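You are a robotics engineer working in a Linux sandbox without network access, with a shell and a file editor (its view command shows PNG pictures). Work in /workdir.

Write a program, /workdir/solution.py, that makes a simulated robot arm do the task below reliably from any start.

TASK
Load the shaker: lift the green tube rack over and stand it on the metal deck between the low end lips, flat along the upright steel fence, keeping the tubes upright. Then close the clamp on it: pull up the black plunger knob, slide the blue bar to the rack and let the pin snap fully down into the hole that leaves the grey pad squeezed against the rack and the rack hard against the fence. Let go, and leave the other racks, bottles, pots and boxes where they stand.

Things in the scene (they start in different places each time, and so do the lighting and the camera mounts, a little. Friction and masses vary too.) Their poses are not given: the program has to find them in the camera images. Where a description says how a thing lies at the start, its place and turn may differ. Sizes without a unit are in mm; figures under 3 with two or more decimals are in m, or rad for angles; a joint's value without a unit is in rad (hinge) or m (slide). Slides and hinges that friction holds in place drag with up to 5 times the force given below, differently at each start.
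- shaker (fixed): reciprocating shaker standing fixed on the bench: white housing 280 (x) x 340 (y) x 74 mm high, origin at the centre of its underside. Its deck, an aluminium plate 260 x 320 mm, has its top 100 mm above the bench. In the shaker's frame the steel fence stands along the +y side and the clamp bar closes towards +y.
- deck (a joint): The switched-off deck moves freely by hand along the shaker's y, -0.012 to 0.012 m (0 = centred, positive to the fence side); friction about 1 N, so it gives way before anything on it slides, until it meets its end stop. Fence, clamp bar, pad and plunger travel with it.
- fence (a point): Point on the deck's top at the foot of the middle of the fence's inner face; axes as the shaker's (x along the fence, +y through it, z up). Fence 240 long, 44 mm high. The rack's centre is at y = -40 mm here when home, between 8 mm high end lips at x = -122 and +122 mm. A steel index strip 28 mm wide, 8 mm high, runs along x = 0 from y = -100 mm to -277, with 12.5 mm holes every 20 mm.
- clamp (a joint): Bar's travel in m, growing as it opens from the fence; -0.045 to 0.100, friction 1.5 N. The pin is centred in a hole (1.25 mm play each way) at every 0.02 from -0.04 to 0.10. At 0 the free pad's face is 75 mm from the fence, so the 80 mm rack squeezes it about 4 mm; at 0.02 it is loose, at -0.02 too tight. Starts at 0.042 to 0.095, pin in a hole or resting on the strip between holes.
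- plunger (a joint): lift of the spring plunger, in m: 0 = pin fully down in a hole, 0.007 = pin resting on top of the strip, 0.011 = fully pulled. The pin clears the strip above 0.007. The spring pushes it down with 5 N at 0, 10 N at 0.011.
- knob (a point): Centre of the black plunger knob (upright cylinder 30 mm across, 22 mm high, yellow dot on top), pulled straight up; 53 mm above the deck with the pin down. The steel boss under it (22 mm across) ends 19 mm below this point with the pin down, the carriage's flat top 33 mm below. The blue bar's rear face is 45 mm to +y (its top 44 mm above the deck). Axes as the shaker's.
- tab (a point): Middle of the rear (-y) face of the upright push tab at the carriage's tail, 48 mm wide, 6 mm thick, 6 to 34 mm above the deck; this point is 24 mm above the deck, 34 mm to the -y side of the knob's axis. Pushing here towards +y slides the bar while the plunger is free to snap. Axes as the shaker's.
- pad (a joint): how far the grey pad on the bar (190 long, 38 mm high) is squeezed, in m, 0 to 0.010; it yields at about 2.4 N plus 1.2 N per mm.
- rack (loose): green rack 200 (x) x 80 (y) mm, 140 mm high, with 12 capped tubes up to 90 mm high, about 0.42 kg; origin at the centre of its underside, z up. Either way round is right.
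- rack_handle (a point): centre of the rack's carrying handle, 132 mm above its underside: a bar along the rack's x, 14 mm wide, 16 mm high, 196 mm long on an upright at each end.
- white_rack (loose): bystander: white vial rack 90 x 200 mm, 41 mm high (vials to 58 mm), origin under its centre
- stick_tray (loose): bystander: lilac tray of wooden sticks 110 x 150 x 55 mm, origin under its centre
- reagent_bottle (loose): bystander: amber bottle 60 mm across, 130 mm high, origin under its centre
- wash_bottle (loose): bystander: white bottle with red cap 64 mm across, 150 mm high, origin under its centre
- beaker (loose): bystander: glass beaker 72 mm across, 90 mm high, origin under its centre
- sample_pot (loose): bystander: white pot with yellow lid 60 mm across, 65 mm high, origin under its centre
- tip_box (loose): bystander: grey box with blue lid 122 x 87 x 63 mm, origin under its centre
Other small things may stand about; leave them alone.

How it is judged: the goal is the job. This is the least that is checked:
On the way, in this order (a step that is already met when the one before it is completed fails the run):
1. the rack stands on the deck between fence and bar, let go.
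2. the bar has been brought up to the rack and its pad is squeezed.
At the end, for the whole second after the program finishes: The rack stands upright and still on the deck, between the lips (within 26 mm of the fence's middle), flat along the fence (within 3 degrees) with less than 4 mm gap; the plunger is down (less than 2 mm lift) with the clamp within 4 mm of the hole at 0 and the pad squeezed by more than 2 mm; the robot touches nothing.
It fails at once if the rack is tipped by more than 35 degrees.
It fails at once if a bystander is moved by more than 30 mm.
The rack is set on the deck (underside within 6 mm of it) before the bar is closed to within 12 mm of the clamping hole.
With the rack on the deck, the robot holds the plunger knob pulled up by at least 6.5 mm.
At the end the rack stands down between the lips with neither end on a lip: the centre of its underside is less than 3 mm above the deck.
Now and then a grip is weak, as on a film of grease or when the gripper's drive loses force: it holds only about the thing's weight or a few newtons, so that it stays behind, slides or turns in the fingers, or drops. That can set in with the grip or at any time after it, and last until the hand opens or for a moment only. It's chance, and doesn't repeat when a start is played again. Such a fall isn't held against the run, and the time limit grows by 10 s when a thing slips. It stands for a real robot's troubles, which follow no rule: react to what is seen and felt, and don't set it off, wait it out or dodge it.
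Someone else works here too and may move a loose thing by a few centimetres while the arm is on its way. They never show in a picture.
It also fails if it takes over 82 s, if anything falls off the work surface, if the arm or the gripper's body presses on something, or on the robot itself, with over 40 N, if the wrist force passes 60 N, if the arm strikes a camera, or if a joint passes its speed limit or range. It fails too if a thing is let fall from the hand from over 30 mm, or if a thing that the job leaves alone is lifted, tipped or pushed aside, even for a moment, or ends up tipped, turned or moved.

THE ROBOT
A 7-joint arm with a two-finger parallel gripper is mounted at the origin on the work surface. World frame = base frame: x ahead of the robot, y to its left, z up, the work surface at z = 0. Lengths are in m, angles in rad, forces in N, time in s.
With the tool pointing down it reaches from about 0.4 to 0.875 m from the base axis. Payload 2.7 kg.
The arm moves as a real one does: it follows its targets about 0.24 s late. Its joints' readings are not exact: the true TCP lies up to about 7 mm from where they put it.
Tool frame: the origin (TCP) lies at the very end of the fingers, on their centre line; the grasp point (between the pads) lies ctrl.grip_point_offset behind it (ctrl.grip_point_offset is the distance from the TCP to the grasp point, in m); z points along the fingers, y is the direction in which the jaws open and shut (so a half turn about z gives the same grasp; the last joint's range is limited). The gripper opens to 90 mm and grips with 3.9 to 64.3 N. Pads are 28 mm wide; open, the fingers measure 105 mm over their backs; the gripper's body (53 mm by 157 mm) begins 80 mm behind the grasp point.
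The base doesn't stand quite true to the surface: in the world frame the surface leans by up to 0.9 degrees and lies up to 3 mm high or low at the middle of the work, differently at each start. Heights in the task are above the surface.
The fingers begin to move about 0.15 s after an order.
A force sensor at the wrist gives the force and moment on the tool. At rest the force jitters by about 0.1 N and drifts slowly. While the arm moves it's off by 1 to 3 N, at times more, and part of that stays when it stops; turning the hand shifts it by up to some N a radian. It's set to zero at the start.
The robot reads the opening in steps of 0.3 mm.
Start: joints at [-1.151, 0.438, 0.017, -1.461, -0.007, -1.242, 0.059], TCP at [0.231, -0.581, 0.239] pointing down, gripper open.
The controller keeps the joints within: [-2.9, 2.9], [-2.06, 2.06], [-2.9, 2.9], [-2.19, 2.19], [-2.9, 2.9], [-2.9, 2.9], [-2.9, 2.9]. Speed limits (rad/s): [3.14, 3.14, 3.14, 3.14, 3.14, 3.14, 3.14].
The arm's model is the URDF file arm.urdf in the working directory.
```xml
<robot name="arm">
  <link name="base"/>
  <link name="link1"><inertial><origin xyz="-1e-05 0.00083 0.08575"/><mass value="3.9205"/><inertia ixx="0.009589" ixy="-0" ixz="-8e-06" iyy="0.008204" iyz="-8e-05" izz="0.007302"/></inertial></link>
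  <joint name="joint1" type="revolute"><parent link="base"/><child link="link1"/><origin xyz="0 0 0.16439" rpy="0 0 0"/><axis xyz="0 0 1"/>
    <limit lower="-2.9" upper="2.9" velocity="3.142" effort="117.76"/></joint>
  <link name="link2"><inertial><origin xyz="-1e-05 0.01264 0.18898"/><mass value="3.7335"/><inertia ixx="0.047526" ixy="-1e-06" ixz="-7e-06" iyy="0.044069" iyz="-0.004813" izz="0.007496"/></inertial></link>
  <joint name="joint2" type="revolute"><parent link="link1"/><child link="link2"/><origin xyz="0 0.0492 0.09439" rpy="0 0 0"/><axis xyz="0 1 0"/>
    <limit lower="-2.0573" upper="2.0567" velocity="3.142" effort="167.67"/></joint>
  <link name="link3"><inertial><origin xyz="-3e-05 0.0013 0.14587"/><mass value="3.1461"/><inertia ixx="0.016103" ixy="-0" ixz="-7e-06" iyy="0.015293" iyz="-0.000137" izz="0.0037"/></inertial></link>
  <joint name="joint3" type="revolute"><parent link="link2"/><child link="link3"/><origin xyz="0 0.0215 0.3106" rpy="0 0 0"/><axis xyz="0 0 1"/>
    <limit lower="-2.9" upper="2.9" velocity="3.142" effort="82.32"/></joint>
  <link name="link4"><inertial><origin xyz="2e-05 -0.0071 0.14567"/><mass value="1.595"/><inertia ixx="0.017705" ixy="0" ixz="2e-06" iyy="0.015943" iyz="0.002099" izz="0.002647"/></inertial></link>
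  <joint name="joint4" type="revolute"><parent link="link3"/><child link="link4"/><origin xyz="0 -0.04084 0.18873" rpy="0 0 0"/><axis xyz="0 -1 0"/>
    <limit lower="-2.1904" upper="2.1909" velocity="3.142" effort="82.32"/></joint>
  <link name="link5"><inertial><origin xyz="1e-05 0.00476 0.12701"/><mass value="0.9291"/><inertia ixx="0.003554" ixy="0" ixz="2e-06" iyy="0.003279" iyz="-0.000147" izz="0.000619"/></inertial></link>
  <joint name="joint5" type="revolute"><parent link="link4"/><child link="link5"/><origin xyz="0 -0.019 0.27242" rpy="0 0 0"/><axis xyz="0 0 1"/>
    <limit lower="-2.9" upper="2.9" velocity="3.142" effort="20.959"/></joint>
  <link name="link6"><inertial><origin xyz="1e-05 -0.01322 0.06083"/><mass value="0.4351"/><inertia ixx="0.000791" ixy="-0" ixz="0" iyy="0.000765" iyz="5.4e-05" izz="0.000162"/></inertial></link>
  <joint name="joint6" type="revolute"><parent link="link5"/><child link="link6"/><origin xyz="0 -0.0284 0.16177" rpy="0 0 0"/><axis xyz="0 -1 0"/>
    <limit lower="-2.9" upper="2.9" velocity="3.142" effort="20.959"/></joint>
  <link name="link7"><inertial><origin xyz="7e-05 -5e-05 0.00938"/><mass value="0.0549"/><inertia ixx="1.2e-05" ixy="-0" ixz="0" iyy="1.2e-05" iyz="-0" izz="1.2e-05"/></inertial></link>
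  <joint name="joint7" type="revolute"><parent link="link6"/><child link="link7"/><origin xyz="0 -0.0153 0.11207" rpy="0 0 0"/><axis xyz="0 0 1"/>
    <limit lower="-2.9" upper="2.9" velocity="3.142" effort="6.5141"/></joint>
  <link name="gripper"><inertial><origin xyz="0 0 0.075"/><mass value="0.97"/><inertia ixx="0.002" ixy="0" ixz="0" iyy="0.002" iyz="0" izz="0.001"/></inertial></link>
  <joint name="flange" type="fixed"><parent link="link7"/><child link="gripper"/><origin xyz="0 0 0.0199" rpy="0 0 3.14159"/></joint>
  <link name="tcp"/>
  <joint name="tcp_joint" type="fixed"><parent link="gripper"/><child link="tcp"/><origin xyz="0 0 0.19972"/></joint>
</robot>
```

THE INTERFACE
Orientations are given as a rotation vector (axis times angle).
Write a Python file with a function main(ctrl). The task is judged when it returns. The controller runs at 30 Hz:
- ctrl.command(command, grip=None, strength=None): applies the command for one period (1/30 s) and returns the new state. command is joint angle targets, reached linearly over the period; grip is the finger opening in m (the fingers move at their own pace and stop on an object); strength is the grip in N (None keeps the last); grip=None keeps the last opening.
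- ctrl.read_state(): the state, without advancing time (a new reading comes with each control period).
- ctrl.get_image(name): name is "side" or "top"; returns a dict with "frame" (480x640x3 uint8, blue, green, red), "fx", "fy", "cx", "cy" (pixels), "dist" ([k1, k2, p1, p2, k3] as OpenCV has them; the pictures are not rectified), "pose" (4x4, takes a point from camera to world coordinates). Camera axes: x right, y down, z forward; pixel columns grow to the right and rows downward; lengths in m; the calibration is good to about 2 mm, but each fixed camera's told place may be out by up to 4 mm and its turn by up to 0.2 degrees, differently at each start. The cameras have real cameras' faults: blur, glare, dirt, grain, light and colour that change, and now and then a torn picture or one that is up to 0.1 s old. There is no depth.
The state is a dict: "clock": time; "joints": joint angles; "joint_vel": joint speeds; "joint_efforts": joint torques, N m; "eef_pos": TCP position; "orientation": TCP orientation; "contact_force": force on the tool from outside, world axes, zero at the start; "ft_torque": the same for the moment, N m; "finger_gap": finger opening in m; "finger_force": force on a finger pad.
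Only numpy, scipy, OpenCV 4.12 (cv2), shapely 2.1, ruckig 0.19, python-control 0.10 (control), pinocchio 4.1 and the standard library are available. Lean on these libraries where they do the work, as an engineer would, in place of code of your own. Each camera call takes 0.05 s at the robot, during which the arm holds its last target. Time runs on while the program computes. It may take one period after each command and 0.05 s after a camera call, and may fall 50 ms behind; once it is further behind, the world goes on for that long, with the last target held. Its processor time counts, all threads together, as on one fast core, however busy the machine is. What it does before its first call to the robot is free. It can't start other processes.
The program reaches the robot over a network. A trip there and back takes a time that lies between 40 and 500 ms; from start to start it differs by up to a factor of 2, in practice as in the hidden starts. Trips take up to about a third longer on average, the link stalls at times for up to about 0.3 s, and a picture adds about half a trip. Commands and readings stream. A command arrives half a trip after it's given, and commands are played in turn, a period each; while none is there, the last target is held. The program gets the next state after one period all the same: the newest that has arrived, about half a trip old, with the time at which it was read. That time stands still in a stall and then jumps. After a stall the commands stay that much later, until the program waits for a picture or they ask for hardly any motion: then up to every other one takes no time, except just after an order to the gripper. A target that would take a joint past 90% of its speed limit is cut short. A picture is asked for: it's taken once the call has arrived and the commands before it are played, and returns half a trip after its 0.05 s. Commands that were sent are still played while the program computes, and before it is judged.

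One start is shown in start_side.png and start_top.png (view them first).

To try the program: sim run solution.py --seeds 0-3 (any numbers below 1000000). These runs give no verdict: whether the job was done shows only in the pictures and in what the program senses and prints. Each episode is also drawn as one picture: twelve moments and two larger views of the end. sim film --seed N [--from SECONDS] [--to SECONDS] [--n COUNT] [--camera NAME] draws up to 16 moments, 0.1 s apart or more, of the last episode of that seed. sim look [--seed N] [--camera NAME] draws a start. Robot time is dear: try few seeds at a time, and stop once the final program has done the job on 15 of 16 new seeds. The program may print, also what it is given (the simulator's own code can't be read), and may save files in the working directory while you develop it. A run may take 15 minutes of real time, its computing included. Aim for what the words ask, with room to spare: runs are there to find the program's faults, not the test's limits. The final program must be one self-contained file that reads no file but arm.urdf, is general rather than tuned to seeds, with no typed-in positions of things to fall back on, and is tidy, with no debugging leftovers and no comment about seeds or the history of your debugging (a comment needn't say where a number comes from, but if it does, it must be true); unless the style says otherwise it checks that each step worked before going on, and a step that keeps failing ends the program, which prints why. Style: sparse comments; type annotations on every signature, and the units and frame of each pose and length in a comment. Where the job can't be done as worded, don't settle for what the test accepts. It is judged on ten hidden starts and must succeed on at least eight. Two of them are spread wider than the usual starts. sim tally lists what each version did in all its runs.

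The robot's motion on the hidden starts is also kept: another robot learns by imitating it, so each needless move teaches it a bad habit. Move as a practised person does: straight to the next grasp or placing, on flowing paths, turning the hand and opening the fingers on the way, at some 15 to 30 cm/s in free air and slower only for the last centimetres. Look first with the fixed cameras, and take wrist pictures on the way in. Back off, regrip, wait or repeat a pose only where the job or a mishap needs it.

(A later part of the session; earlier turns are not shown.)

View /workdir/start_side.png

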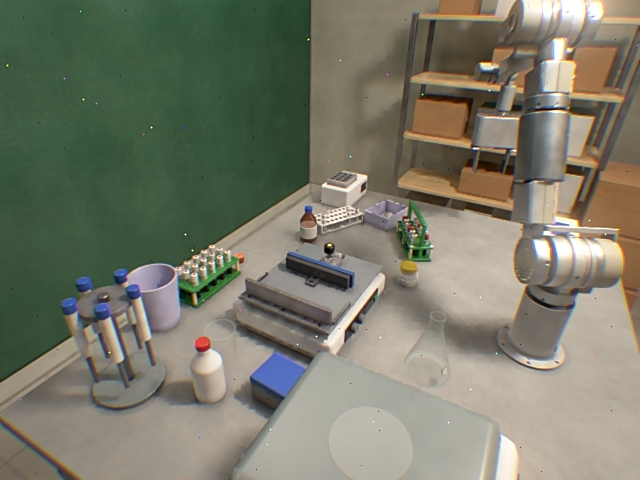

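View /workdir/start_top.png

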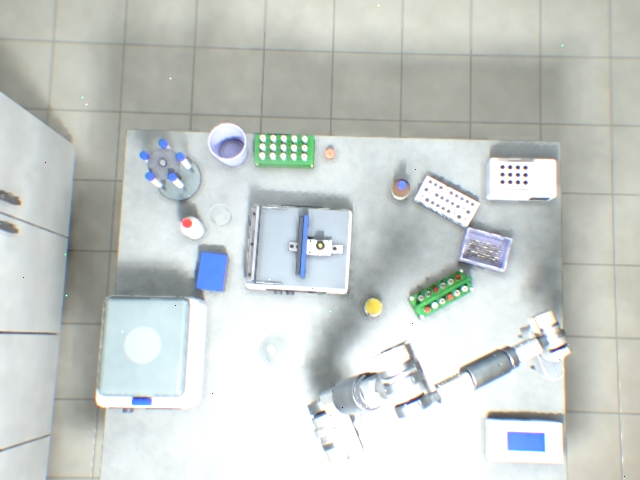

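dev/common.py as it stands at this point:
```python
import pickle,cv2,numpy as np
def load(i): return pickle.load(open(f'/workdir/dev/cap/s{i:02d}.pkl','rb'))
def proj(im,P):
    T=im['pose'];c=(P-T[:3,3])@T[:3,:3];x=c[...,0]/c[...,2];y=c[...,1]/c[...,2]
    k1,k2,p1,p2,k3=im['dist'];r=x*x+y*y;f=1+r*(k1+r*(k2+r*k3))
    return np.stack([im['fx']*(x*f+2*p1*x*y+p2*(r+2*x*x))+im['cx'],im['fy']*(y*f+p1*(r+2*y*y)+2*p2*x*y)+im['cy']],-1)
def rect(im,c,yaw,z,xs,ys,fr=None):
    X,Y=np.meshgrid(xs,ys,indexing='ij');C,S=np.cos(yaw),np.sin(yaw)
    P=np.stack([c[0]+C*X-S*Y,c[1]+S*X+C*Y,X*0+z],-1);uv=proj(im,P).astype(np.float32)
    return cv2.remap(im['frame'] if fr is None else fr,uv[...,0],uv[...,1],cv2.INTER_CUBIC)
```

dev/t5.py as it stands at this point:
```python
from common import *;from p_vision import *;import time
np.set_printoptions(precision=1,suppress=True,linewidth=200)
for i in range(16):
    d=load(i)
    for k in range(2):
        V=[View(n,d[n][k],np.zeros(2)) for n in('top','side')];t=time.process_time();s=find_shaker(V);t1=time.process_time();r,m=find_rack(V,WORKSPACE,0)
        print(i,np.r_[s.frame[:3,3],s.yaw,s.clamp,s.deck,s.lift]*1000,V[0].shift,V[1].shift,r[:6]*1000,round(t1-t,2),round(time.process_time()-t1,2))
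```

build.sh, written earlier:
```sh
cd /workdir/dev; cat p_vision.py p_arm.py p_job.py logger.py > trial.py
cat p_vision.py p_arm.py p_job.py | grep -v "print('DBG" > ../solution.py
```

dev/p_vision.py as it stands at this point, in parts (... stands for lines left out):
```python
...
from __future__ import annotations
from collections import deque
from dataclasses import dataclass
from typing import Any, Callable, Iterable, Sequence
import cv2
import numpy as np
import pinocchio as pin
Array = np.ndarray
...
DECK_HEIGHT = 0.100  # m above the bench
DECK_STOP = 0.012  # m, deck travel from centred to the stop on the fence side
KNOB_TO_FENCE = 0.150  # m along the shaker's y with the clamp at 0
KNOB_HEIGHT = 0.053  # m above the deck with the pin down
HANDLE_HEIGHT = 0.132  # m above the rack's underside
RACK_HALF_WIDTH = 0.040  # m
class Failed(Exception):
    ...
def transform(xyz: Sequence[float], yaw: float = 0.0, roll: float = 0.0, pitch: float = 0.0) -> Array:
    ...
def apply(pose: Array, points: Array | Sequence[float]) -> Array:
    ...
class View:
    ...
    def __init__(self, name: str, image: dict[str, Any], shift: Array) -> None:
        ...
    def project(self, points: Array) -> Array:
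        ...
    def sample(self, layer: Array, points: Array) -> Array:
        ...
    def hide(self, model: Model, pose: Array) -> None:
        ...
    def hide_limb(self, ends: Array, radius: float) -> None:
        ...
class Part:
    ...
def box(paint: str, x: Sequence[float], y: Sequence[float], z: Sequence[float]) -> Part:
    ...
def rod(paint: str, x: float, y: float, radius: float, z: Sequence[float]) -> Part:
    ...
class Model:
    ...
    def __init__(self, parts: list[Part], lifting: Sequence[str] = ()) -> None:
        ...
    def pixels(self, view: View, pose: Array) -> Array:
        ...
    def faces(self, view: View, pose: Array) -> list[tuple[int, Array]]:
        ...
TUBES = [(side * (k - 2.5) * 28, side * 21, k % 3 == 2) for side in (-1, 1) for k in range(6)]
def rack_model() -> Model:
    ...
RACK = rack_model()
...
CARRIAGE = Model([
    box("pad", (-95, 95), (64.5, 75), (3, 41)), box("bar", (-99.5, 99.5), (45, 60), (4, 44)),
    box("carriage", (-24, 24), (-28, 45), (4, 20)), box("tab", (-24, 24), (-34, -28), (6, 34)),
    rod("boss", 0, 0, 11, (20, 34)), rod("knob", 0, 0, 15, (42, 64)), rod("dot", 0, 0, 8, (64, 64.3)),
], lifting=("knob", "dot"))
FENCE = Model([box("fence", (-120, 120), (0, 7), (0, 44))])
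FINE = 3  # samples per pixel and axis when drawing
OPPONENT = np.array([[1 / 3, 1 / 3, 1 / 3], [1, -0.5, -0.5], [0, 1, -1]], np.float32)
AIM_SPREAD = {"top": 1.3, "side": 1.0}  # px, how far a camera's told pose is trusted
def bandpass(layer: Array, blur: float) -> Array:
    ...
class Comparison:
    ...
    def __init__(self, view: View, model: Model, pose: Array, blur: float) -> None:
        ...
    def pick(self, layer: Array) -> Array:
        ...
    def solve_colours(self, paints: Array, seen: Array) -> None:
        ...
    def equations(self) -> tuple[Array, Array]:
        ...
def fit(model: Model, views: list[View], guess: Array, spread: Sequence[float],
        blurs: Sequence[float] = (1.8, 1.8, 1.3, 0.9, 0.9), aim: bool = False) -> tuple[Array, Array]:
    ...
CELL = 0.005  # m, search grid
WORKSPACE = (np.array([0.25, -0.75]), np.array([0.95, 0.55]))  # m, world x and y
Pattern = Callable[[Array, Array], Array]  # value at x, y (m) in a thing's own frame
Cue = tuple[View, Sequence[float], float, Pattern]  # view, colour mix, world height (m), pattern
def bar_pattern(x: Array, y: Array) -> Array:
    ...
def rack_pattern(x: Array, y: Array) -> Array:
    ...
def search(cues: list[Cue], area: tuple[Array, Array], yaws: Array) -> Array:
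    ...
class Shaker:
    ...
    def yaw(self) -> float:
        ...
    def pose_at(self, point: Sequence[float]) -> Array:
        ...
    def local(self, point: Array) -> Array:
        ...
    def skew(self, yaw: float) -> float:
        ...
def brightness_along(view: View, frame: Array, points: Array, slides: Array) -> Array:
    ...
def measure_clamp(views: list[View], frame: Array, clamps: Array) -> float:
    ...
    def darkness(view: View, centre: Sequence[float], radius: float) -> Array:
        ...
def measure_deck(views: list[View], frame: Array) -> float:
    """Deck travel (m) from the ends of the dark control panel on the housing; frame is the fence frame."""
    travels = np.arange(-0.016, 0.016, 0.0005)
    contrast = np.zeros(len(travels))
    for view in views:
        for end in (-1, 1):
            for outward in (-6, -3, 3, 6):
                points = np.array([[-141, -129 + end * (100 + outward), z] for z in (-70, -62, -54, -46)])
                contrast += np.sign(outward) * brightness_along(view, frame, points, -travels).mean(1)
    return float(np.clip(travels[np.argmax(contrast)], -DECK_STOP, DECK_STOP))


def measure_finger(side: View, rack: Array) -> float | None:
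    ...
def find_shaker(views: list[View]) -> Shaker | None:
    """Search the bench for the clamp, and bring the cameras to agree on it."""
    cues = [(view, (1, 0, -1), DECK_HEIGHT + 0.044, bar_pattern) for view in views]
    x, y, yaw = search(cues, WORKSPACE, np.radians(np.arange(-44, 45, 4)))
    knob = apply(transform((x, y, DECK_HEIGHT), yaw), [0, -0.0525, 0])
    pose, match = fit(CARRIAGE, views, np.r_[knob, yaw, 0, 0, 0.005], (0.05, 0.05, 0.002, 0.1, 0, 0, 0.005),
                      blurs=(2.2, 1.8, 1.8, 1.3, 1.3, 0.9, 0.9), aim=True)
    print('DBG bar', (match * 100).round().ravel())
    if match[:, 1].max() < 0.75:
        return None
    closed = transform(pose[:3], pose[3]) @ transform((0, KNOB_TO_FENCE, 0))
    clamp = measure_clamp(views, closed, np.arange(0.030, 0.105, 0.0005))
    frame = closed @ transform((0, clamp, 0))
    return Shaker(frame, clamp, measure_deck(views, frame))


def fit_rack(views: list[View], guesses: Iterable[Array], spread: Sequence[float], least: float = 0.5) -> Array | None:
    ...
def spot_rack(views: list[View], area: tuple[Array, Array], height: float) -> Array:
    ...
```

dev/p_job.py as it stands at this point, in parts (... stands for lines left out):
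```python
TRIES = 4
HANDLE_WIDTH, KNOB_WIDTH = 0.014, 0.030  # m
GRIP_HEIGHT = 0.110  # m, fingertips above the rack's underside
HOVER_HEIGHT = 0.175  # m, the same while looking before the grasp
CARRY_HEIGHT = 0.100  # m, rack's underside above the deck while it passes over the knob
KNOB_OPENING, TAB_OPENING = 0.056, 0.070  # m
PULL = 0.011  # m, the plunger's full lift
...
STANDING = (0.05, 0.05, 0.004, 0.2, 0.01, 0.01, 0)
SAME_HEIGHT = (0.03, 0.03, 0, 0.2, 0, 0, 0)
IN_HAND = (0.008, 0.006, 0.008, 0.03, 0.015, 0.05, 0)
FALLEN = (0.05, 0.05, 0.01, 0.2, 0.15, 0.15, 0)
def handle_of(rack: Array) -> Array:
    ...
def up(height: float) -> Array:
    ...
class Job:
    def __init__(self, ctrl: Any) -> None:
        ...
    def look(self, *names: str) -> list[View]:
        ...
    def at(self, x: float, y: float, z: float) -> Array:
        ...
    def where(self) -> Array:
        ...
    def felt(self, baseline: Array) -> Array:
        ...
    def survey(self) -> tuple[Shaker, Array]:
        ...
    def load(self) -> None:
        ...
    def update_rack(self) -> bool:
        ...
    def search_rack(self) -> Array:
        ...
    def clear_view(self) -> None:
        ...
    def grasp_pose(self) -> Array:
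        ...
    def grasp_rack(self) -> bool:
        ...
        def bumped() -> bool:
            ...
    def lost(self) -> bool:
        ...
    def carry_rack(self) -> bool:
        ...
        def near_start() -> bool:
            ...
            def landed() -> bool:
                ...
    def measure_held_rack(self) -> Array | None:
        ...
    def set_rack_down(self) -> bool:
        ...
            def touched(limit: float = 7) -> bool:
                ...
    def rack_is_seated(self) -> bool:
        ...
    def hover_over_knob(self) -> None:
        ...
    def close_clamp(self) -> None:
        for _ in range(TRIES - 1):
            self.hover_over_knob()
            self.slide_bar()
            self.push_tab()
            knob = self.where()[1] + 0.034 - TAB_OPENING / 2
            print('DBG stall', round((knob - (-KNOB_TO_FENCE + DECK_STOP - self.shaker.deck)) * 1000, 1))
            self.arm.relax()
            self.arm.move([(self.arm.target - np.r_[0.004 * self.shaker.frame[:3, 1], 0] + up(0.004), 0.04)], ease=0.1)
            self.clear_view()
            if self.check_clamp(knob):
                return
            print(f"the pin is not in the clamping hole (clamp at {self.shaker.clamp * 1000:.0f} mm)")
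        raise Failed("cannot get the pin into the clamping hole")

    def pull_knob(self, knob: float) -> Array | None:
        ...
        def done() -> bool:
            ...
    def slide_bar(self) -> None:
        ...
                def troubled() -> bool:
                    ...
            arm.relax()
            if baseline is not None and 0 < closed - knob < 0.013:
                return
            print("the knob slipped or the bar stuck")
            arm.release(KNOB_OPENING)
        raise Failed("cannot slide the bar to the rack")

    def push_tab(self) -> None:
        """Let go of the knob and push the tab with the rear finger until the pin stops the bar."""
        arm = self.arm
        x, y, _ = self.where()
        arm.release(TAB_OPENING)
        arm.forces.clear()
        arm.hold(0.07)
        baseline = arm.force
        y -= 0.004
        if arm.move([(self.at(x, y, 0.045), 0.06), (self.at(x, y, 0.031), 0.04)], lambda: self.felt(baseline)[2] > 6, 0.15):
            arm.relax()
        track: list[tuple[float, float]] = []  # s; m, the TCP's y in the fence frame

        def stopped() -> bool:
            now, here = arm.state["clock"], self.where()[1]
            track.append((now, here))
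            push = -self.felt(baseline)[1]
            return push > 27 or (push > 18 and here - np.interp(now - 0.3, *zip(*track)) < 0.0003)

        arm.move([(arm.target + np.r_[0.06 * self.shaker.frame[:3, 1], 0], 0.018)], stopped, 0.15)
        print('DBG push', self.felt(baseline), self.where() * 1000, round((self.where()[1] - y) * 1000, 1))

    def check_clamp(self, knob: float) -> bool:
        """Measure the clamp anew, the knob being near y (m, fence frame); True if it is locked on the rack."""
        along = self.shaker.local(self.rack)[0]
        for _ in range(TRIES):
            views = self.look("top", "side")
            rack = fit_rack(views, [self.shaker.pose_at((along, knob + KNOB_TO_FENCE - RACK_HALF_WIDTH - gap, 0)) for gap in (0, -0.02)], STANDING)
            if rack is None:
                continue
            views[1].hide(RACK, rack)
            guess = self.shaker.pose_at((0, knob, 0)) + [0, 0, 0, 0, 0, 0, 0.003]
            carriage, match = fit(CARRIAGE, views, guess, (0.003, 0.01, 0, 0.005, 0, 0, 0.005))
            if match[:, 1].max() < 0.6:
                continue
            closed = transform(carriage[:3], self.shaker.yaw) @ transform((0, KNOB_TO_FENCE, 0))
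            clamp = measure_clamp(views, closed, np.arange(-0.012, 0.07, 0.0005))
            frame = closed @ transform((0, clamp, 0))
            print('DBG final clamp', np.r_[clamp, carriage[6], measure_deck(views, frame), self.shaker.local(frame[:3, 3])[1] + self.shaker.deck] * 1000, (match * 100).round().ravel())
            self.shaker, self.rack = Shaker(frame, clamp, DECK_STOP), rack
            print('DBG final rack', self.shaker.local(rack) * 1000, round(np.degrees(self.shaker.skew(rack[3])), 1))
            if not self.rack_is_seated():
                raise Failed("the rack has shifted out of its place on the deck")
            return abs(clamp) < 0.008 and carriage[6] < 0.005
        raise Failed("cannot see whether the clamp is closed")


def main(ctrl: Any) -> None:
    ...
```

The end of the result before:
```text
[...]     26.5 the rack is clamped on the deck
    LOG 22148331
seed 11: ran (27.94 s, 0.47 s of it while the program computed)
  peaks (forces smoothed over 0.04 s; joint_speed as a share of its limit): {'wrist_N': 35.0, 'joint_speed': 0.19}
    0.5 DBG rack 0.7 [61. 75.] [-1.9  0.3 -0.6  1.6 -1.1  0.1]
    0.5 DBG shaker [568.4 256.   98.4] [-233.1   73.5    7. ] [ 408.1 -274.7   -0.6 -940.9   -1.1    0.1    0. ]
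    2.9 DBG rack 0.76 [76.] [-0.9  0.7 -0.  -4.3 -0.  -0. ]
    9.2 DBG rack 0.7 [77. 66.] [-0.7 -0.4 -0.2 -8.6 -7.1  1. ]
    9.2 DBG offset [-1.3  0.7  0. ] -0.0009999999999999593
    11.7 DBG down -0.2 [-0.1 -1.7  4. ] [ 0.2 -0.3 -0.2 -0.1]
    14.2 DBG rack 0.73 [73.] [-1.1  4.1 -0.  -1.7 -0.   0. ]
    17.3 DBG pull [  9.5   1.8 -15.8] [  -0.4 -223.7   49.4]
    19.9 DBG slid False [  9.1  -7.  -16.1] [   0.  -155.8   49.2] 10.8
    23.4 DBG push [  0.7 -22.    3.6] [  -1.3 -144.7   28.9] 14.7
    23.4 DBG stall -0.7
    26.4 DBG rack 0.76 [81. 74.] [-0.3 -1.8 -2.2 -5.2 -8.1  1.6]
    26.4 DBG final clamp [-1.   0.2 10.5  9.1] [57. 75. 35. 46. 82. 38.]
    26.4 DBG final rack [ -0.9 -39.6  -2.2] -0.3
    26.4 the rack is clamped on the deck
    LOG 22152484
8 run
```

```bash
cd /workdir/dev; cat > t10.py <<'E'
import pickle,numpy as np,cv2,sys
import trial as S
np.set_printoptions(precision=1,suppress=True,linewidth=200)
def show(V,M,x,z=6):
    out=[]
    for v in V:
        c=S.Comparison(v,M,x,.9);crop=np.s_[c.corner[1]:c.corner[1]+c.height,c.corner[0]:c.corner[0]+c.width]
        raw=cv2.resize(v.bgr[crop],None,fx=z,fy=z,interpolation=2);raw*=min(3,230/np.percentile(raw,97));L=cv2.resize(c.drawn,None,fx=z/3,fy=z/3,interpolation=0)
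        e=(L!=np.roll(L,1,0))|(L!=np.roll(L,1,1));o=raw.copy();o[e]=(255,0,255);o[cv2.resize(v.free[crop],None,fx=z,fy=z,interpolation=0)==0]*=.5;out.append(np.hstack([raw,o]))
    h=max(o.shape[0] for o in out);return np.hstack([np.pad(o,((0,h-o.shape[0]),(0,0),(0,0))) for o in out]).clip(0,255).astype(np.uint8)
def sheet(ims):
    w=max(o.shape[1] for o in ims);cv2.imwrite('a.png',np.vstack([np.pad(o,((0,0),(0,w-o.shape[1]),(0,0))) for o in ims]))
F=S.fit;got=[]
def spy(M,V,*a,**k):
    r=F(M,V,*a,**k)
    if M is S.CARRIAGE:got.append(show(V,M,r[0]));print(r[0]*1000,[v.shift for v in V])
    return r
S.fit=spy
if __name__=='__main__':
  for tag in('22196796','22195654'):
    rows,ims=pickle.load(open(f'log/{tag}.pkl','rb'));V0=[S.View(n,im,np.zeros(2)) for n,im,_,_ in ims[:2]];s=S.find_shaker(V0)
    V=[S.View(n,im,v.shift) for (n,im,_,_),v in zip(ims[-2:],V0)];d=.012-s.deck
    r=S.fit_rack(V,[s.pose_at((0,d-.04,0))],S.STANDING);V[1].hide(S.RACK,r)
    S.fit(S.CARRIAGE,V,s.pose_at((0,d-.15,0))+np.eye(7)[6]*.003,(0.003, 0.01, 0, 0.005, 0, 0, 0.005))
  sheet(got)
E
python t10.py
```

View /workdir/dev/a.png

```text
[600.6  14.1  99.9 152.4  -0.    0.   -0.7] [array([ 0.1, -0.7]), array([0.2, 0.5])]
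DBG bar [43. 80. 79. 47. 93. 92.]
DBG rack 0.77 [78. 77.] [ -0.8  -1.1  -5.2 -10.1  15.6   9. ]
[588.1 100.2  99.9 148.4  -0.   -0.    3.7] [array([ 0.1, -0.7]), array([0.2, 0.5])]
[562.7  50.6 100.1 147.   -0.    0.    7.5] [array([-0.5, -0.5]), array([ 0.3, -0. ])]
DBG bar [65. 94. 88. 56. 94. 65.]
DBG rack 0.82 [89. 78.] [-0.2 -0.5 -1.9 -3.   5.4  4. ]
[549.9 136.5 100.1 142.9  -0.    0.    4.9] [array([-0.5, -0.5]), array([ 0.3, -0. ])]
```

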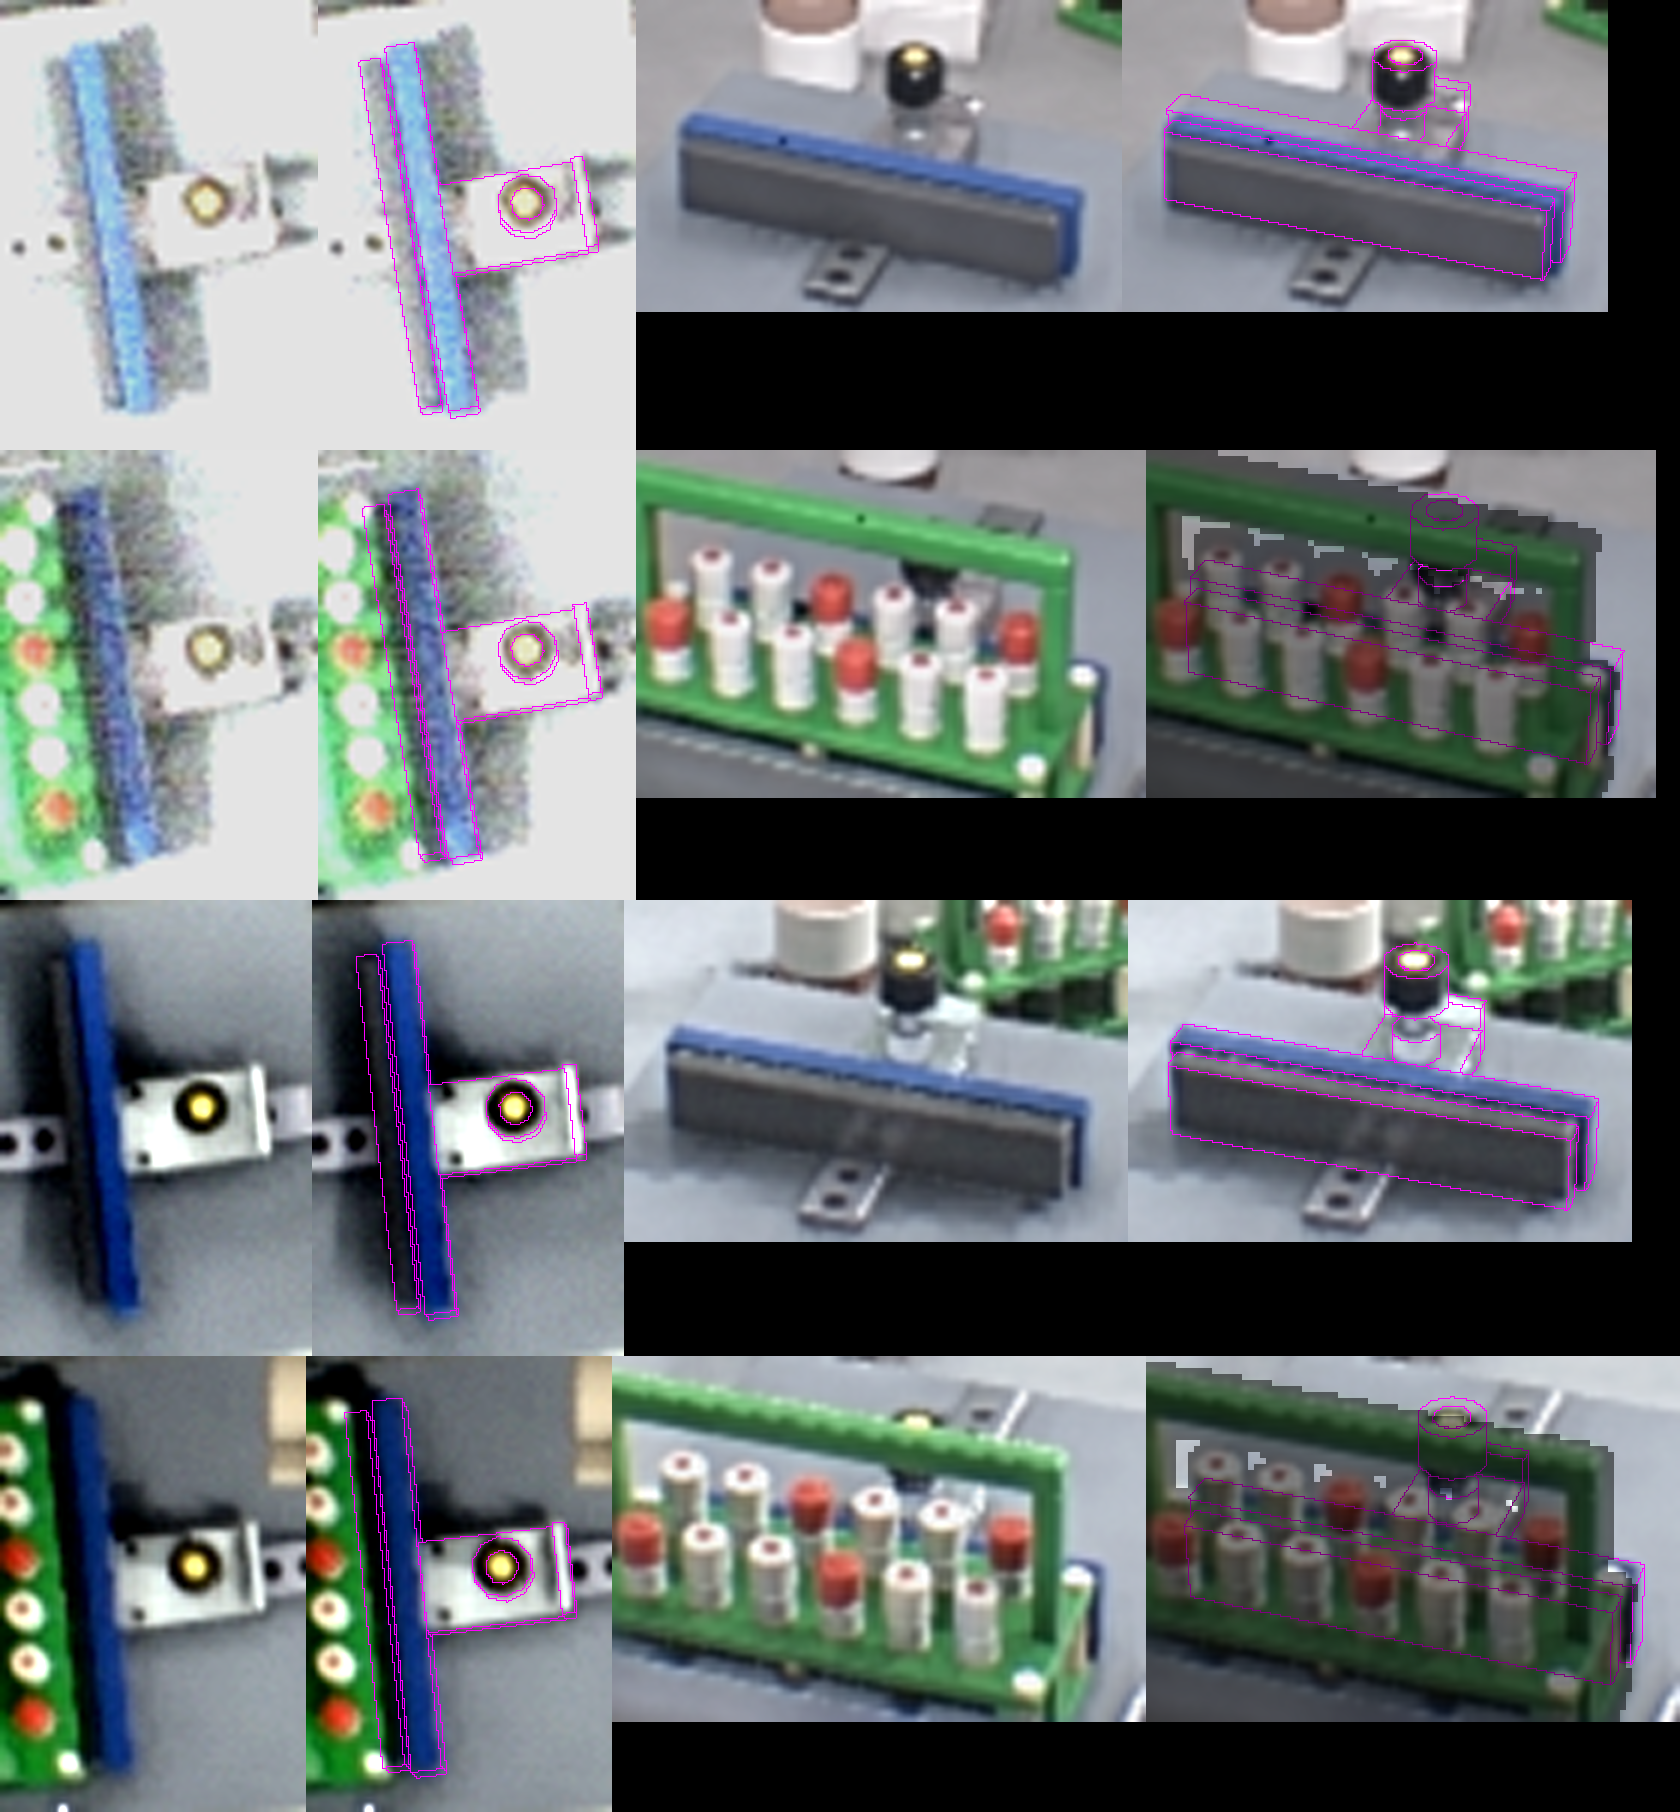

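```bash
cd /workdir/dev; cat > ed.py <<'E'
def sub(s,a,b):
    assert s.count(a)==1,(a,s.count(a));return s.replace(a,b)
E
python - <<'E'
from ed import sub
s=open('p_vision.py').read()
s=sub(s,'''    knob = apply(transform((x, y, DECK_HEIGHT), yaw), [0, -0.0525, 0])
''','''    bar = transform((x, y, DECK_HEIGHT), yaw)
    # Start with each view on the blue stripe, or the fit may take it for the pad's top.
    across = apply(bar, np.stack(np.meshgrid(np.linspace(-0.08, 0.08, 17), np.arange(-0.025, 0.025, 0.001), [0.044]), -1)[:, :, 0])
    for view in views:
        blue = np.convolve(view.sample(view.bgr, across).mean(1) @ [1, 0, -1], np.ones(11), "same")
        view.shift = view.shift + view.project(across[np.argmax(blue), 8]) - view.project(apply(bar, [0, 0, 0.044]))
    knob = apply(bar, [0, -0.0525, 0])
''')
s=sub(s,"blurs=(2.2, 1.8, 1.8, 1.3, 1.3, 0.9, 0.9)","blurs=(1.8, 1.3, 1.3, 0.9, 0.9, 0.9)")
open('p_vision.py','w').write(s)
s=open('p_job.py').read()
s=sub(s,'''            self.push_tab()
''','''            travel = self.push_tab()
''')
s=sub(s,'''            if self.check_clamp(knob):
                return
            print(f"the pin is not in the clamping hole (clamp at {self.shaker.clamp * 1000:.0f} mm)")
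''','''            self.inspect(knob)
            # Past the hole the bar can move 5 mm at most, so after a longer push only the pin can have stopped it.
            tightest = -0.01 if travel > 0.006 else -0.0025
            if tightest < self.shaker.clamp < 0.01:
                return
            print(f"the pin is not in the clamping hole (clamp at {self.shaker.clamp * 1000:.0f} mm)")
''')
s=sub(s,'''    def push_tab(self) -> None:
        """Let go of the knob and push the tab with the rear finger until the pin stops the bar."""''','''    def push_tab(self) -> float:
        """Let go of the knob and push the tab with the rear finger until the bar stops dead; its travel (m)."""''')
s=sub(s,'''        arm.move([(arm.target + np.r_[0.06 * self.shaker.frame[:3, 1], 0], 0.018)], stopped, 0.15)
''','''        if not arm.move([(arm.target + np.r_[0.065 * self.shaker.frame[:3, 1], 0], 0.018)], stopped, 0.15):
            raise Failed("nothing stops the bar")
''')
s=sub(s,'''round((self.where()[1] - y) * 1000, 1))
''','''round((self.where()[1] - y) * 1000, 1))
        return self.where()[1] - y - 0.005
''')
s=sub(s,'''    def check_clamp(self, knob: float) -> bool:
        """Measure the clamp anew, the knob being near y (m, fence frame); True if it is locked on the rack."""''','''    def inspect(self, knob: float) -> None:
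        """Measure the clamp and the rack anew, the knob being near y (m, fence frame)."""''')
s=sub(s,'''            views[1].hide(RACK, rack)
            guess = self.shaker.pose_at((0, knob, 0)) + [0, 0, 0, 0, 0, 0, 0.003]
            carriage, match = fit(CARRIAGE, views, guess, (0.003, 0.01, 0, 0.005, 0, 0, 0.005))
            if match[:, 1].max() < 0.6:
                continue
''','''            carriage, match = fit(CARRIAGE, views[:1], self.shaker.pose_at((0, knob, 0)), (0.003, 0.005, 0, 0.005, 0, 0, 0))
            if match.max() < 0.4:
                continue
''')
s=sub(s,"            return abs(clamp) < 0.008 and carriage[6] < 0.005\n","            return\n")
s=sub(s,"np.r_[clamp, carriage[6], ","np.r_[clamp, self.shaker.local(carriage)[1] - knob, ")
open('p_job.py','w').write(s)
E
sh build.sh; cat > t5.py <<'E'
from common import *;import trial as S;from trial import *
S.print=lambda *a:None
np.set_printoptions(precision=1,suppress=True,linewidth=200)
for i in range(16):
    d=load(i);o=[]
    for k in range(3):
        V=[View(n,d[n][k],np.zeros(2)) for n in('top','side')];s=find_shaker(V);r=fit_rack(V,[spot_rack(V,WORKSPACE,0)],STANDING)
        o.append(np.r_[np.r_[s.frame[:3,3],s.yaw,s.clamp,s.deck,r[:4]]*1000,V[0].shift,V[1].shift])
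    print(i,np.mean(o,0),np.ptp(o,axis=0)[:10])
E
OPENBLAS_NUM_THREADS=1 python t5.py
```

```text
0 [  530.6   279.4   100.5   227.1    43.      0.5   543.3  -289.6     1.1 -1470.3    -2.      0.6     0.2    -0.4] [0.  0.1 0.  0.2 0.  0.  0.  0.1 0.1 0.2]
1 [ 581.5  280.1   99.3   35.8   53.5    9.8  582.7 -195.9   -0.7  -84.1   -1.6   -0.4    0.6    0.8] [0.  0.1 0.  0.1 0.  0.5 0.1 0.1 0.  0.1]
2 [  528.4   237.5    98.3    38.8    47.8     2.7   476.8  -274.     -2.4 -1295.3     1.2     0.      0.      0. ] [0.3 0.3 0.1 0.8 0.5 0.5 0.2 0.4 0.1 0.5]
3 [ 579.9  228.1   98.2 -205.3   76.3   -6.   545.7 -326.7   -2.3 -226.7   -0.3    0.2    0.4    0.9] [0.1 1.  0.1 1.3 0.5 0.  0.1 0.5 0.3 0.6]
4 [  593.9   252.1    99.6  -109.1    94.5    -8.2   508.3  -388.2    -2.9 -1511.3    -1.2     1.     -0.1     0.7] [0.4 0.1 0.1 0.2 0.  0.5 0.4 0.2 0.3 0.1]
5 [ 616.2  253.9   99.7 -209.8   70.3   10.   554.  -398.9    0.8 -553.8    0.     1.3   -0.9    0.6] [0.3 1.3 0.1 1.  1.  1.  0.2 0.4 0.2 0.8]
6 [  572.4   237.6   100.    -56.     48.2     3.3   425.8  -216.7     0.5 -1162.4    -0.3     0.8    -0.5     0.1] [0.1 0.4 0.1 1.  0.5 0.5 0.3 0.1 0.1 1. ]
7 [ 588.5  274.3   99.2 -134.7   66.5    4.3  466.6 -193.4   -3.5 1284.    -0.3    0.8   -0.1   -0.1] [0.1 0.1 0.1 0.5 0.  0.5 0.3 0.1 0.1 0.1]
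8 [ 530.9  266.1  100.2  146.1   67.5   -9.8  567.9 -206.5    2.   856.1   -0.4   -0.5    0.3   -0.1] [0.5 0.4 0.  2.6 0.  0.5 0.2 0.7 0.3 0.4]
9 [ 568.3  227.6   97.5  152.8   64.8  -12.   573.5 -366.6    2.5 -181.7    0.4   -0.4    0.1    2.2] [0.1 0.1 0.1 0.8 0.5 0.  0.3 0.4 0.5 0.9]
10 [ 611.   227.2  100.1 -174.6   92.5   -0.8  440.7 -430.9    1.4 -146.7   -0.7    0.2   -0.4    1. ] [0.3 0.2 0.1 0.9 0.  0.5 0.3 0.4 0.2 0.3]
11 [ 568.8  256.4   98.6 -235.2   73.3    7.8  407.8 -274.2   -0.7 -941.5    0.7    2.4   -0.9   -0. ] [0.8 0.5 0.6 6.4 0.5 2.  0.9 0.9 0.8 2. ]
12 [ 568.3  288.4   99.7 -162.    87.5   10.   513.4 -454.5    2.7  251.2   -0.2    0.1    0.    -0.2] [0.1 0.3 0.1 0.5 0.  0.  0.1 0.1 0.  0.6]
13 [ 601.8  273.4   99.2 -111.8   93.7    9.   429.9 -215.7    1.7 -445.    -1.8   -0.2    0.5    1.2] [0.3 0.3 0.1 0.6 0.5 1.  0.1 0.3 0.  0.7]
14 [ 554.   242.7  100.2  181.7   72.2   -1.   419.5 -378.7    1.3 1052.3    0.3    0.5   -0.3   -0.5] [0.2 0.5 0.1 0.6 0.5 1.  0.1 0.1 0.2 0.9]
15 [ 596.3  267.    99.4 -227.8   93.7   -2.3  462.9 -246.7   -3.9  559.8   -0.2   -0.1    0.     0.4] [0.1 0.6 0.1 0.7 0.5 0.5 0.1 0.2 0.  0.3]
```

```bash
cd /workdir/dev; cat > t11.py <<'E'
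from common import *;import trial as S;from trial import *
S.print=lambda *a:None
np.set_printoptions(precision=1,suppress=True,linewidth=200)
tr=np.arange(-.02,.02,.0005)
for i in range(16):
    d=load(i);V=[View(n,d[n][0],np.zeros(2)) for n in('top','side')];s=find_shaker(V);o=[]
    for v in V:
        c=0
        for end in(-1,1):
            for ow in(-6,-3,3,6):c=c+np.sign(ow)*brightness_along(v,s.frame,np.array([[-141,-129+end*(100+ow),z] for z in(-70,-62,-54,-46)]),-tr).mean(1)
        P=np.array([[x,-211+y,z] for x in(-142,-145) for y in(-9,-6,-3,0,3,6,9) for z in(-54,-60)])/1000-tr[:,None,None]*[0,1,0]
        g=v.sample(v.bgr,apply(s.frame,P)).mean(1)@[-.5,1,-.5]
        o+=[tr[c.argmax()]*1000,np.ptp(c),tr[g.argmax()]*1000,np.ptp(g)]
    print(i,round(np.degrees(s.yaw)),s.deck*1000,np.array(o[:4]),np.array(o[4:]),s.local(V[1].origin)[0].round(2))
E
OPENBLAS_NUM_THREADS=1 python t11.py
```

```text
0 13 0.5000000000000143 [ 0.   1.7 -2.  15.5] [ 9.5  0.9  8.5 17.9] -0.24
1 2 9.500000000000023 [ 7.   1.5  5.5 16.5] [10.5  2.4 11.5 30.6] -0.43
2 2 3.0000000000000164 [4.5 1.6 5.  9.2] [ 2.5  2.   7.  18.7] -0.4
3 -12 -5.999999999999991 [-7.   2.2 -8.  10.9] [-5.   3.1 -5.  25.8] -0.58
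4 -6 -7.999999999999993 [-11.5   1.2 -13.5  23.7] [-7.5  3.6 -8.5 57.5] -0.55
5 -12 10.500000000000023 [ 7.5  2.4  3.  10.6] [11.5  3.9 14.5 30.9] -0.58
6 -3 3.500000000000017 [ 3.   1.6  1.5 12.9] [ 3.5  3.   9.5 21.6] -0.47
7 -8 4.000000000000018 [ 1.5  1.6  2.  10.2] [ 4.5  2.8  6.5 32.4] -0.56
8 8 -9.499999999999995 [-10.5   2.4 -14.5   8. ] [-8.5  1.4  1.  18.5] -0.28
9 9 -12.0 [-12.    1.  -14.   33.8] [-16.   1.  -4.  22.] -0.31
10 -10 -0.999999999999987 [-3.   1.1 -4.5 17. ] [-0.5  3.2  3.  20.4] -0.56
11 -13 7.50000000000002 [ 8.5  0.5  5.  13.2] [ 7.5  3.2 11.5 34.4] -0.57
12 -9 10.000000000000023 [-0.5  2.3 -0.5  2.6] [10.   3.2 11.5 14.9] -0.55
13 -6 9.000000000000021 [6.5 0.8 4.5 8.2] [10.   2.8 13.5 30. ] -0.54
14 10 -0.999999999999987 [-1.   1.8 -4.   7.3] [-3.   0.8  3.5 10. ] -0.31
15 -13 -2.4999999999999885 [-3.   2.   1.   3.7] [-2.   3.4  0.5 15.6] -0.6
```

```bash
cd /workdir/dev; python - <<'E'
from ed import sub
s=open('p_vision.py').read()
s=sub(s,'''    for view in views:
        for end in (-1, 1):
''','''    for view in views:
        # The side camera's word counts less the more edge-on it sees the panel.
        facing = np.clip(-5 * apply(np.linalg.inv(frame), view.origin)[0] - 1.2, 0, 1) if view.name == "side" else 1
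        for end in (-1, 1):
''')
s=sub(s,"contrast += np.sign(outward) *","contrast += facing * np.sign(outward) *")
open('p_vision.py','w').write(s)
E
sh build.sh
cat > inj.py <<'E'

_cmd=_Log.command;_S={'on':None,'done':set()}
def _inject(s,q,grip=None,strength=None):
    f=_sys._getframe(1);a=f.f_locals.get('self');names=[]
    while f: names.append(f.f_code.co_name);f=f.f_back
    for k,(where,cond,kind) in enumerate(FAULTS):
        if k not in _S['done'] and where in names and grip==0 and cond(a):
            _S['done'].add(k);_S['on']=[kind,0];print('INJECT',kind,where,a.pose*1000)
    if grip and grip>0:_S['on']=None
    g=grip
    if _S['on']:
        _S['on'][1]+=1
        if _S['on'][0]=='weak':strength=3.9
        elif _S['on'][1]<14:g=_S.setdefault('g%d'%len(_S['done']),a.gap+.003)
    st=s.last=s.c.command(q,grip=g,strength=strength);s.rows.append((st,np.array(a.target),g,names[:6]));return st
_Log.command=_inject
_fs=find_shaker
def find_shaker(v):
    s=_fs(v);s.deck+=DECKERR;return s
E
mk(){ (cat trial.py; echo "FAULTS=$2; DECKERR=$3"; cat inj.py) > $1.py; }
mk fa "[('carry_rack',lambda a:True,'drop'),('pull_knob',lambda a:a.force[2]<-5,'weak')]" 0.013
mk fb "[('carry_rack',lambda a:a.target[2]>.13,'weak'),('slide_bar',lambda a:a.force[1]<-4 and a.target[1]-a.pose[1]>.015,'drop')]" -0.013
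mk fc "[('set_rack_down',lambda a:True,'drop')]" 0
cd ..; for p in "fa 12" "fb 13" "fc 14"; do set -- $p; sim run dev/$1.py --seeds $2 | cut -c1-170 | grep -v -E "DBG (bar|notch)|printed"; done
```

```text
seed 12: ran (49.85 s, 0.84 s of it while the program computed)
  peaks (forces smoothed over 0.04 s; joint_speed as a share of its limit): {'wrist_N': 33.91, 'joint_speed': 0.29}
    0.5 DBG rack 0.68 [71. 67.] [ -1.6   5.5   2.7 -62.9   2.7  -8.4]
    0.5 DBG shaker [568.3 288.5  99.8] [-162.1   87.5   23. ] [ 513.4 -454.5    2.7  251.3    2.7   -8.4    0. ]
    2.9 DBG rack 0.73 [73.] [ 2.   0.4 -0.   4.4  0.  -0. ]
    4.9 INJECT drop carry_rack [ 512.8 -455.1  113.   251.1]
    7.4 the rack is not firmly in the hand
    7.7 DBG rack 0.72 [72.] [ 2.6  4.8 -0.  -7.2 -0.   0. ]
    8.0 DBG rack 0.69 [70. 68.] [  0.3   1.7   0.9 -90.3  -0.8  -1.6]
    14.5 DBG rack 0.71 [86. 64.] [-4.9  2.  -0.9  2.6 -9.2 -1.8]
    14.5 DBG offset [5.  1.7 0. ] 0.01000000000000005
    17.2 DBG down -1.9 [-1.3 -1.7  3.8] [ 0.1  0.7 -1.9  0.5]
    19.8 DBG rack 0.57 [57.] [-1.5  4.7 -0.  -9.3  0.  -0. ]
    20.0 DBG rack 0.77 [91. 70.] [ 0.9 -0.9 -3.1 47.3  1.8 -9.1]
    22.8 INJECT weak pull_knob [ 524.6   51.7  145.3 -161.8]
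    23.0 DBG pull [ 6.9  1.5 -7.6] [  -0.9 -238.8   47.3]
    23.2 the knob slipped or the bar stuck
    26.3 DBG pull [ 10.3   0.6 -14.8] [  -0.3 -239.1   49.5]
    28.8 DBG slid False [  8.8  -2.9 -13.7] [  -0.1 -169.6   49.2] 8.6
    32.0 DBG push [ -3.5 -18.4   1.9] [  -2.  -166.9   28.7] 6.0
    32.0 DBG stall -6.9
    35.0 DBG rack 0.22 [22. 22.] [-0.  -0.8  1.5 -1.1 -0.8 -1.6]
    35.0 DBG rack 0.74 [90. 66.] [-0.1  1.  -2.7  0.5  3.  -7. ]
    35.0 DBG final clamp [18.   2.2 12.  25.3] [55. 92. 45.]
    35.0 DBG final rack [ -0.1 -39.2  -2.7] 0.0
    35.0 the pin is not in the clamping hole (clamp at 18 mm)
    40.6 DBG pull [ 10.4  -0.8 -14.7] [  -0.6 -170.5   56.5]
    41.9 DBG slid False [  9.4  -3.7 -10.1] [  -0.5 -157.5   56. ] 7.5
    45.2 DBG push [  0.6 -24.6   3.2] [  -1.9 -149.    28.9] 11.8
    45.2 DBG stall -0.0
    48.3 DBG rack 0.74 [91. 66.] [ 0.1  0.5 -3.  -0.4  0.  -5.6]
    48.3 DBG final clamp [ 1.  -0.8 12.  12.1] [53. 84. 39.]
    48.3 DBG final rack [ -0.3 -39.7  -3. ] -0.0
    48.3 the rack is clamped on the deck
    LOG 22447015
seed 12 drawn, picture: /workdir/pics/film_32_12.png
1 run
seed 13: ran (36.99 s, 0.72 s of it while the program computed)
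  peaks (forces smoothed over 0.04 s; joint_speed as a share of its limit): {'wrist_N': 31.86, 'joint_speed': 0.2}; upsets: ['rack was moved 32 mm at 2.0 s']
    0.3 DBG rack 0.75 [91. 67.] [ -0.2  -0.7   1.7 -26.4 -10.2   6.8]
    0.3 DBG shaker [601.8 273.3  99.3] [-112.2   93.5   -4. ] [ 429.8 -215.7    1.7 -445.3  -10.2    6.8    0. ]
    2.9 DBG rack 0.25 [25.] [  0.  -13.5   0.   -6.   -0.    0. ]
    3.1 DBG rack 0.73 [89. 66.] [-2.7  3.7  1.2 82.5 -9.1  5.2]
    3.1 the rack has been moved
    5.7 INJECT weak carry_rack [ 413.4 -241.2  113.  -440.6]
    8.8 the rack is not firmly in the hand
    9.0 DBG rack 0.68 [68.] [-0.7 -0.3  0.  10.4  0.   0. ]
    14.4 DBG rack 0.73 [86. 66.] [-1.6 -1.6 -6.8  6.6 11.2  6.1]
    14.4 DBG offset [ 3.  -3.6  0. ] 0.004000000000000045
    15.9 DBG down 3.4 [-0.3 -0.6  3.3] [ 0.1 -0.6  3.4 -0.4]
    18.2 DBG rack 0.7 [70.] [ 0.   1.1 -0.   8.3 -0.   0. ]
    21.2 DBG pull [  8.9   3.2 -14.2] [  -0.3 -243.4   49.4]
    22.1 INJECT drop slide_bar [ 571.5   36.3  148.8 -115.8]
    22.7 DBG slid True [  9.8  -7.3 -14.6] [  -0.7 -221.4   49.6] 87.4
    22.9 the knob slipped or the bar stuck
    26.8 DBG pull [  8.5   3.4 -14.8] [  -0.2 -211.8   57.5]
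    29.8 DBG slid False [  8.6 -16.1 -10.8] [   0.5 -144.9   57.7] 10.9
    32.8 DBG push [  1.  -25.4   7.9] [   0.  -143.9   29.4] 4.5
    32.8 DBG stall -10.9
    35.5 DBG rack 0.77 [92. 69.] [ 0.1  0.1 -2.  -5.   6.4  5.6]
    35.5 DBG final clamp [ 1.  -2.7 12.  -0.6] [58. 81. 39.]
    35.5 DBG final rack [ -0.8 -38.3  -2. ] -0.3
    35.5 the rack is clamped on the deck
    LOG 22537067
seed 13 drawn, picture: /workdir/pics/film_33_13.png
1 run
seed 14: ran (33.98 s, 2.08 s of it while the program computed)
  peaks (forces smoothed over 0.04 s; joint_speed as a share of its limit): {'wrist_N': 31.43, 'joint_speed': 0.33}
    0.3 DBG rack 0.82 [91. 77.] [-0.5  1.3  1.4  5.6 -9.   0.1]
    0.3 DBG shaker [554.1 242.6 100.2] [181.4  72.   -1. ] [ 419.5 -378.7    1.4 1052.8   -9.     0.1    0. ]
    3.1 DBG rack 0.75 [75.] [ 1.9  0.  -0.   9.9  0.   0. ]
    8.5 INJECT drop set_rack_down [556.  166.6 286.9 194.3]
    9.4 DBG rack 0.18 [20. 17.] [-1.8  1.5 -0.2 10.1 -0.9  7.4]
    9.4 DBG rack 0.28 [35. 25.] [  3.5  -1.4  -3.2  33.8   5.9 -22.3]
    9.4 DBG rack 0.42 [74. 26.] [ -0.2  -3.3  -4.7  42.6   6.9 -22.9]
    9.4 DBG rack 0.13 [12. 14.] [ 1.6 -0.6 -2.   3.1  0.9 -2.7]
    9.4 DBG rack 0.43 [83. 24.] [ 3.8 -6.6 -5.9 36.  -3.5 18.4]
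    9.4 DBG rack 0.21 [20. 21.] [-2.5  3.7 -0.1 23.5  3.1 -6.4]
    9.4 DBG rack 0.23 [41. 14.] [  3.   -2.3  -3.7  29.4   7.9 -23.1]
    9.4 DBG rack 0.42 [79. 23.] [  0.2  -3.6  -3.   39.8   1.9 -22.6]
    9.4 DBG rack 0.12 [10. 14.] [  0.3   1.2  -1.8   5.7   3.  -10.4]
    9.4 DBG rack 0.33 [55. 22.] [ 3.1 -7.1 -7.5 18.7 -0.6  8.8]
    9.4 DBG rack 0.22 [26. 20.] [ -0.6   0.4  -3.   18.5 -21.2 -23.2]
    11.2 the rack is not firmly in the hand
    11.4 DBG rack 0.17 [17.] [-6.2  7.5 -0.  13.  -0.   0. ]
    11.7 DBG rack 0.78 [89. 72.] [-0.9 -0.4 -1.9 23.5 13.8 -1.8]
    15.7 DBG rack 0.77 [87. 73.] [-1.6  6.3  1.4  0.5 12.1  1.3]
    15.7 DBG offset [-4.1  4.2  0. ] -0.002999999999999961
    18.3 DBG down -0.5 [-1.  -0.3  3.6] [ 0.3  0.4 -0.5  0.3]
    20.8 DBG rack 0.72 [72.] [-0.9  1.7  0.  -3.3  0.  -0. ]
    23.9 DBG pull [  9.8  -2.1 -14.8] [  -0.5 -222.7   49.4]
    26.5 DBG slid False [ 7.3 -6.7 -9.4] [   0.2 -146.6   47.7] 9.6
    29.8 DBG push [  3.8 -24.2  -6.1] [   0.3 -136.    30.5] 14.0
    29.8 DBG stall -0.0
    32.5 DBG rack 0.73 [91. 65.] [ 0.2  0.9 -1.9 -1.7  5.5 -7. ]
    32.5 DBG final clamp [ 1.5 -1.4 12.  12. ] [48. 91. 38.]
    32.5 DBG final rack [  0.9 -39.3  -1.9] -0.1
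    32.5 the rack is clamped on the deck
    LOG 22619654
seed 14 drawn, picture: /workdir/pics/film_34_14.png
1 run
```

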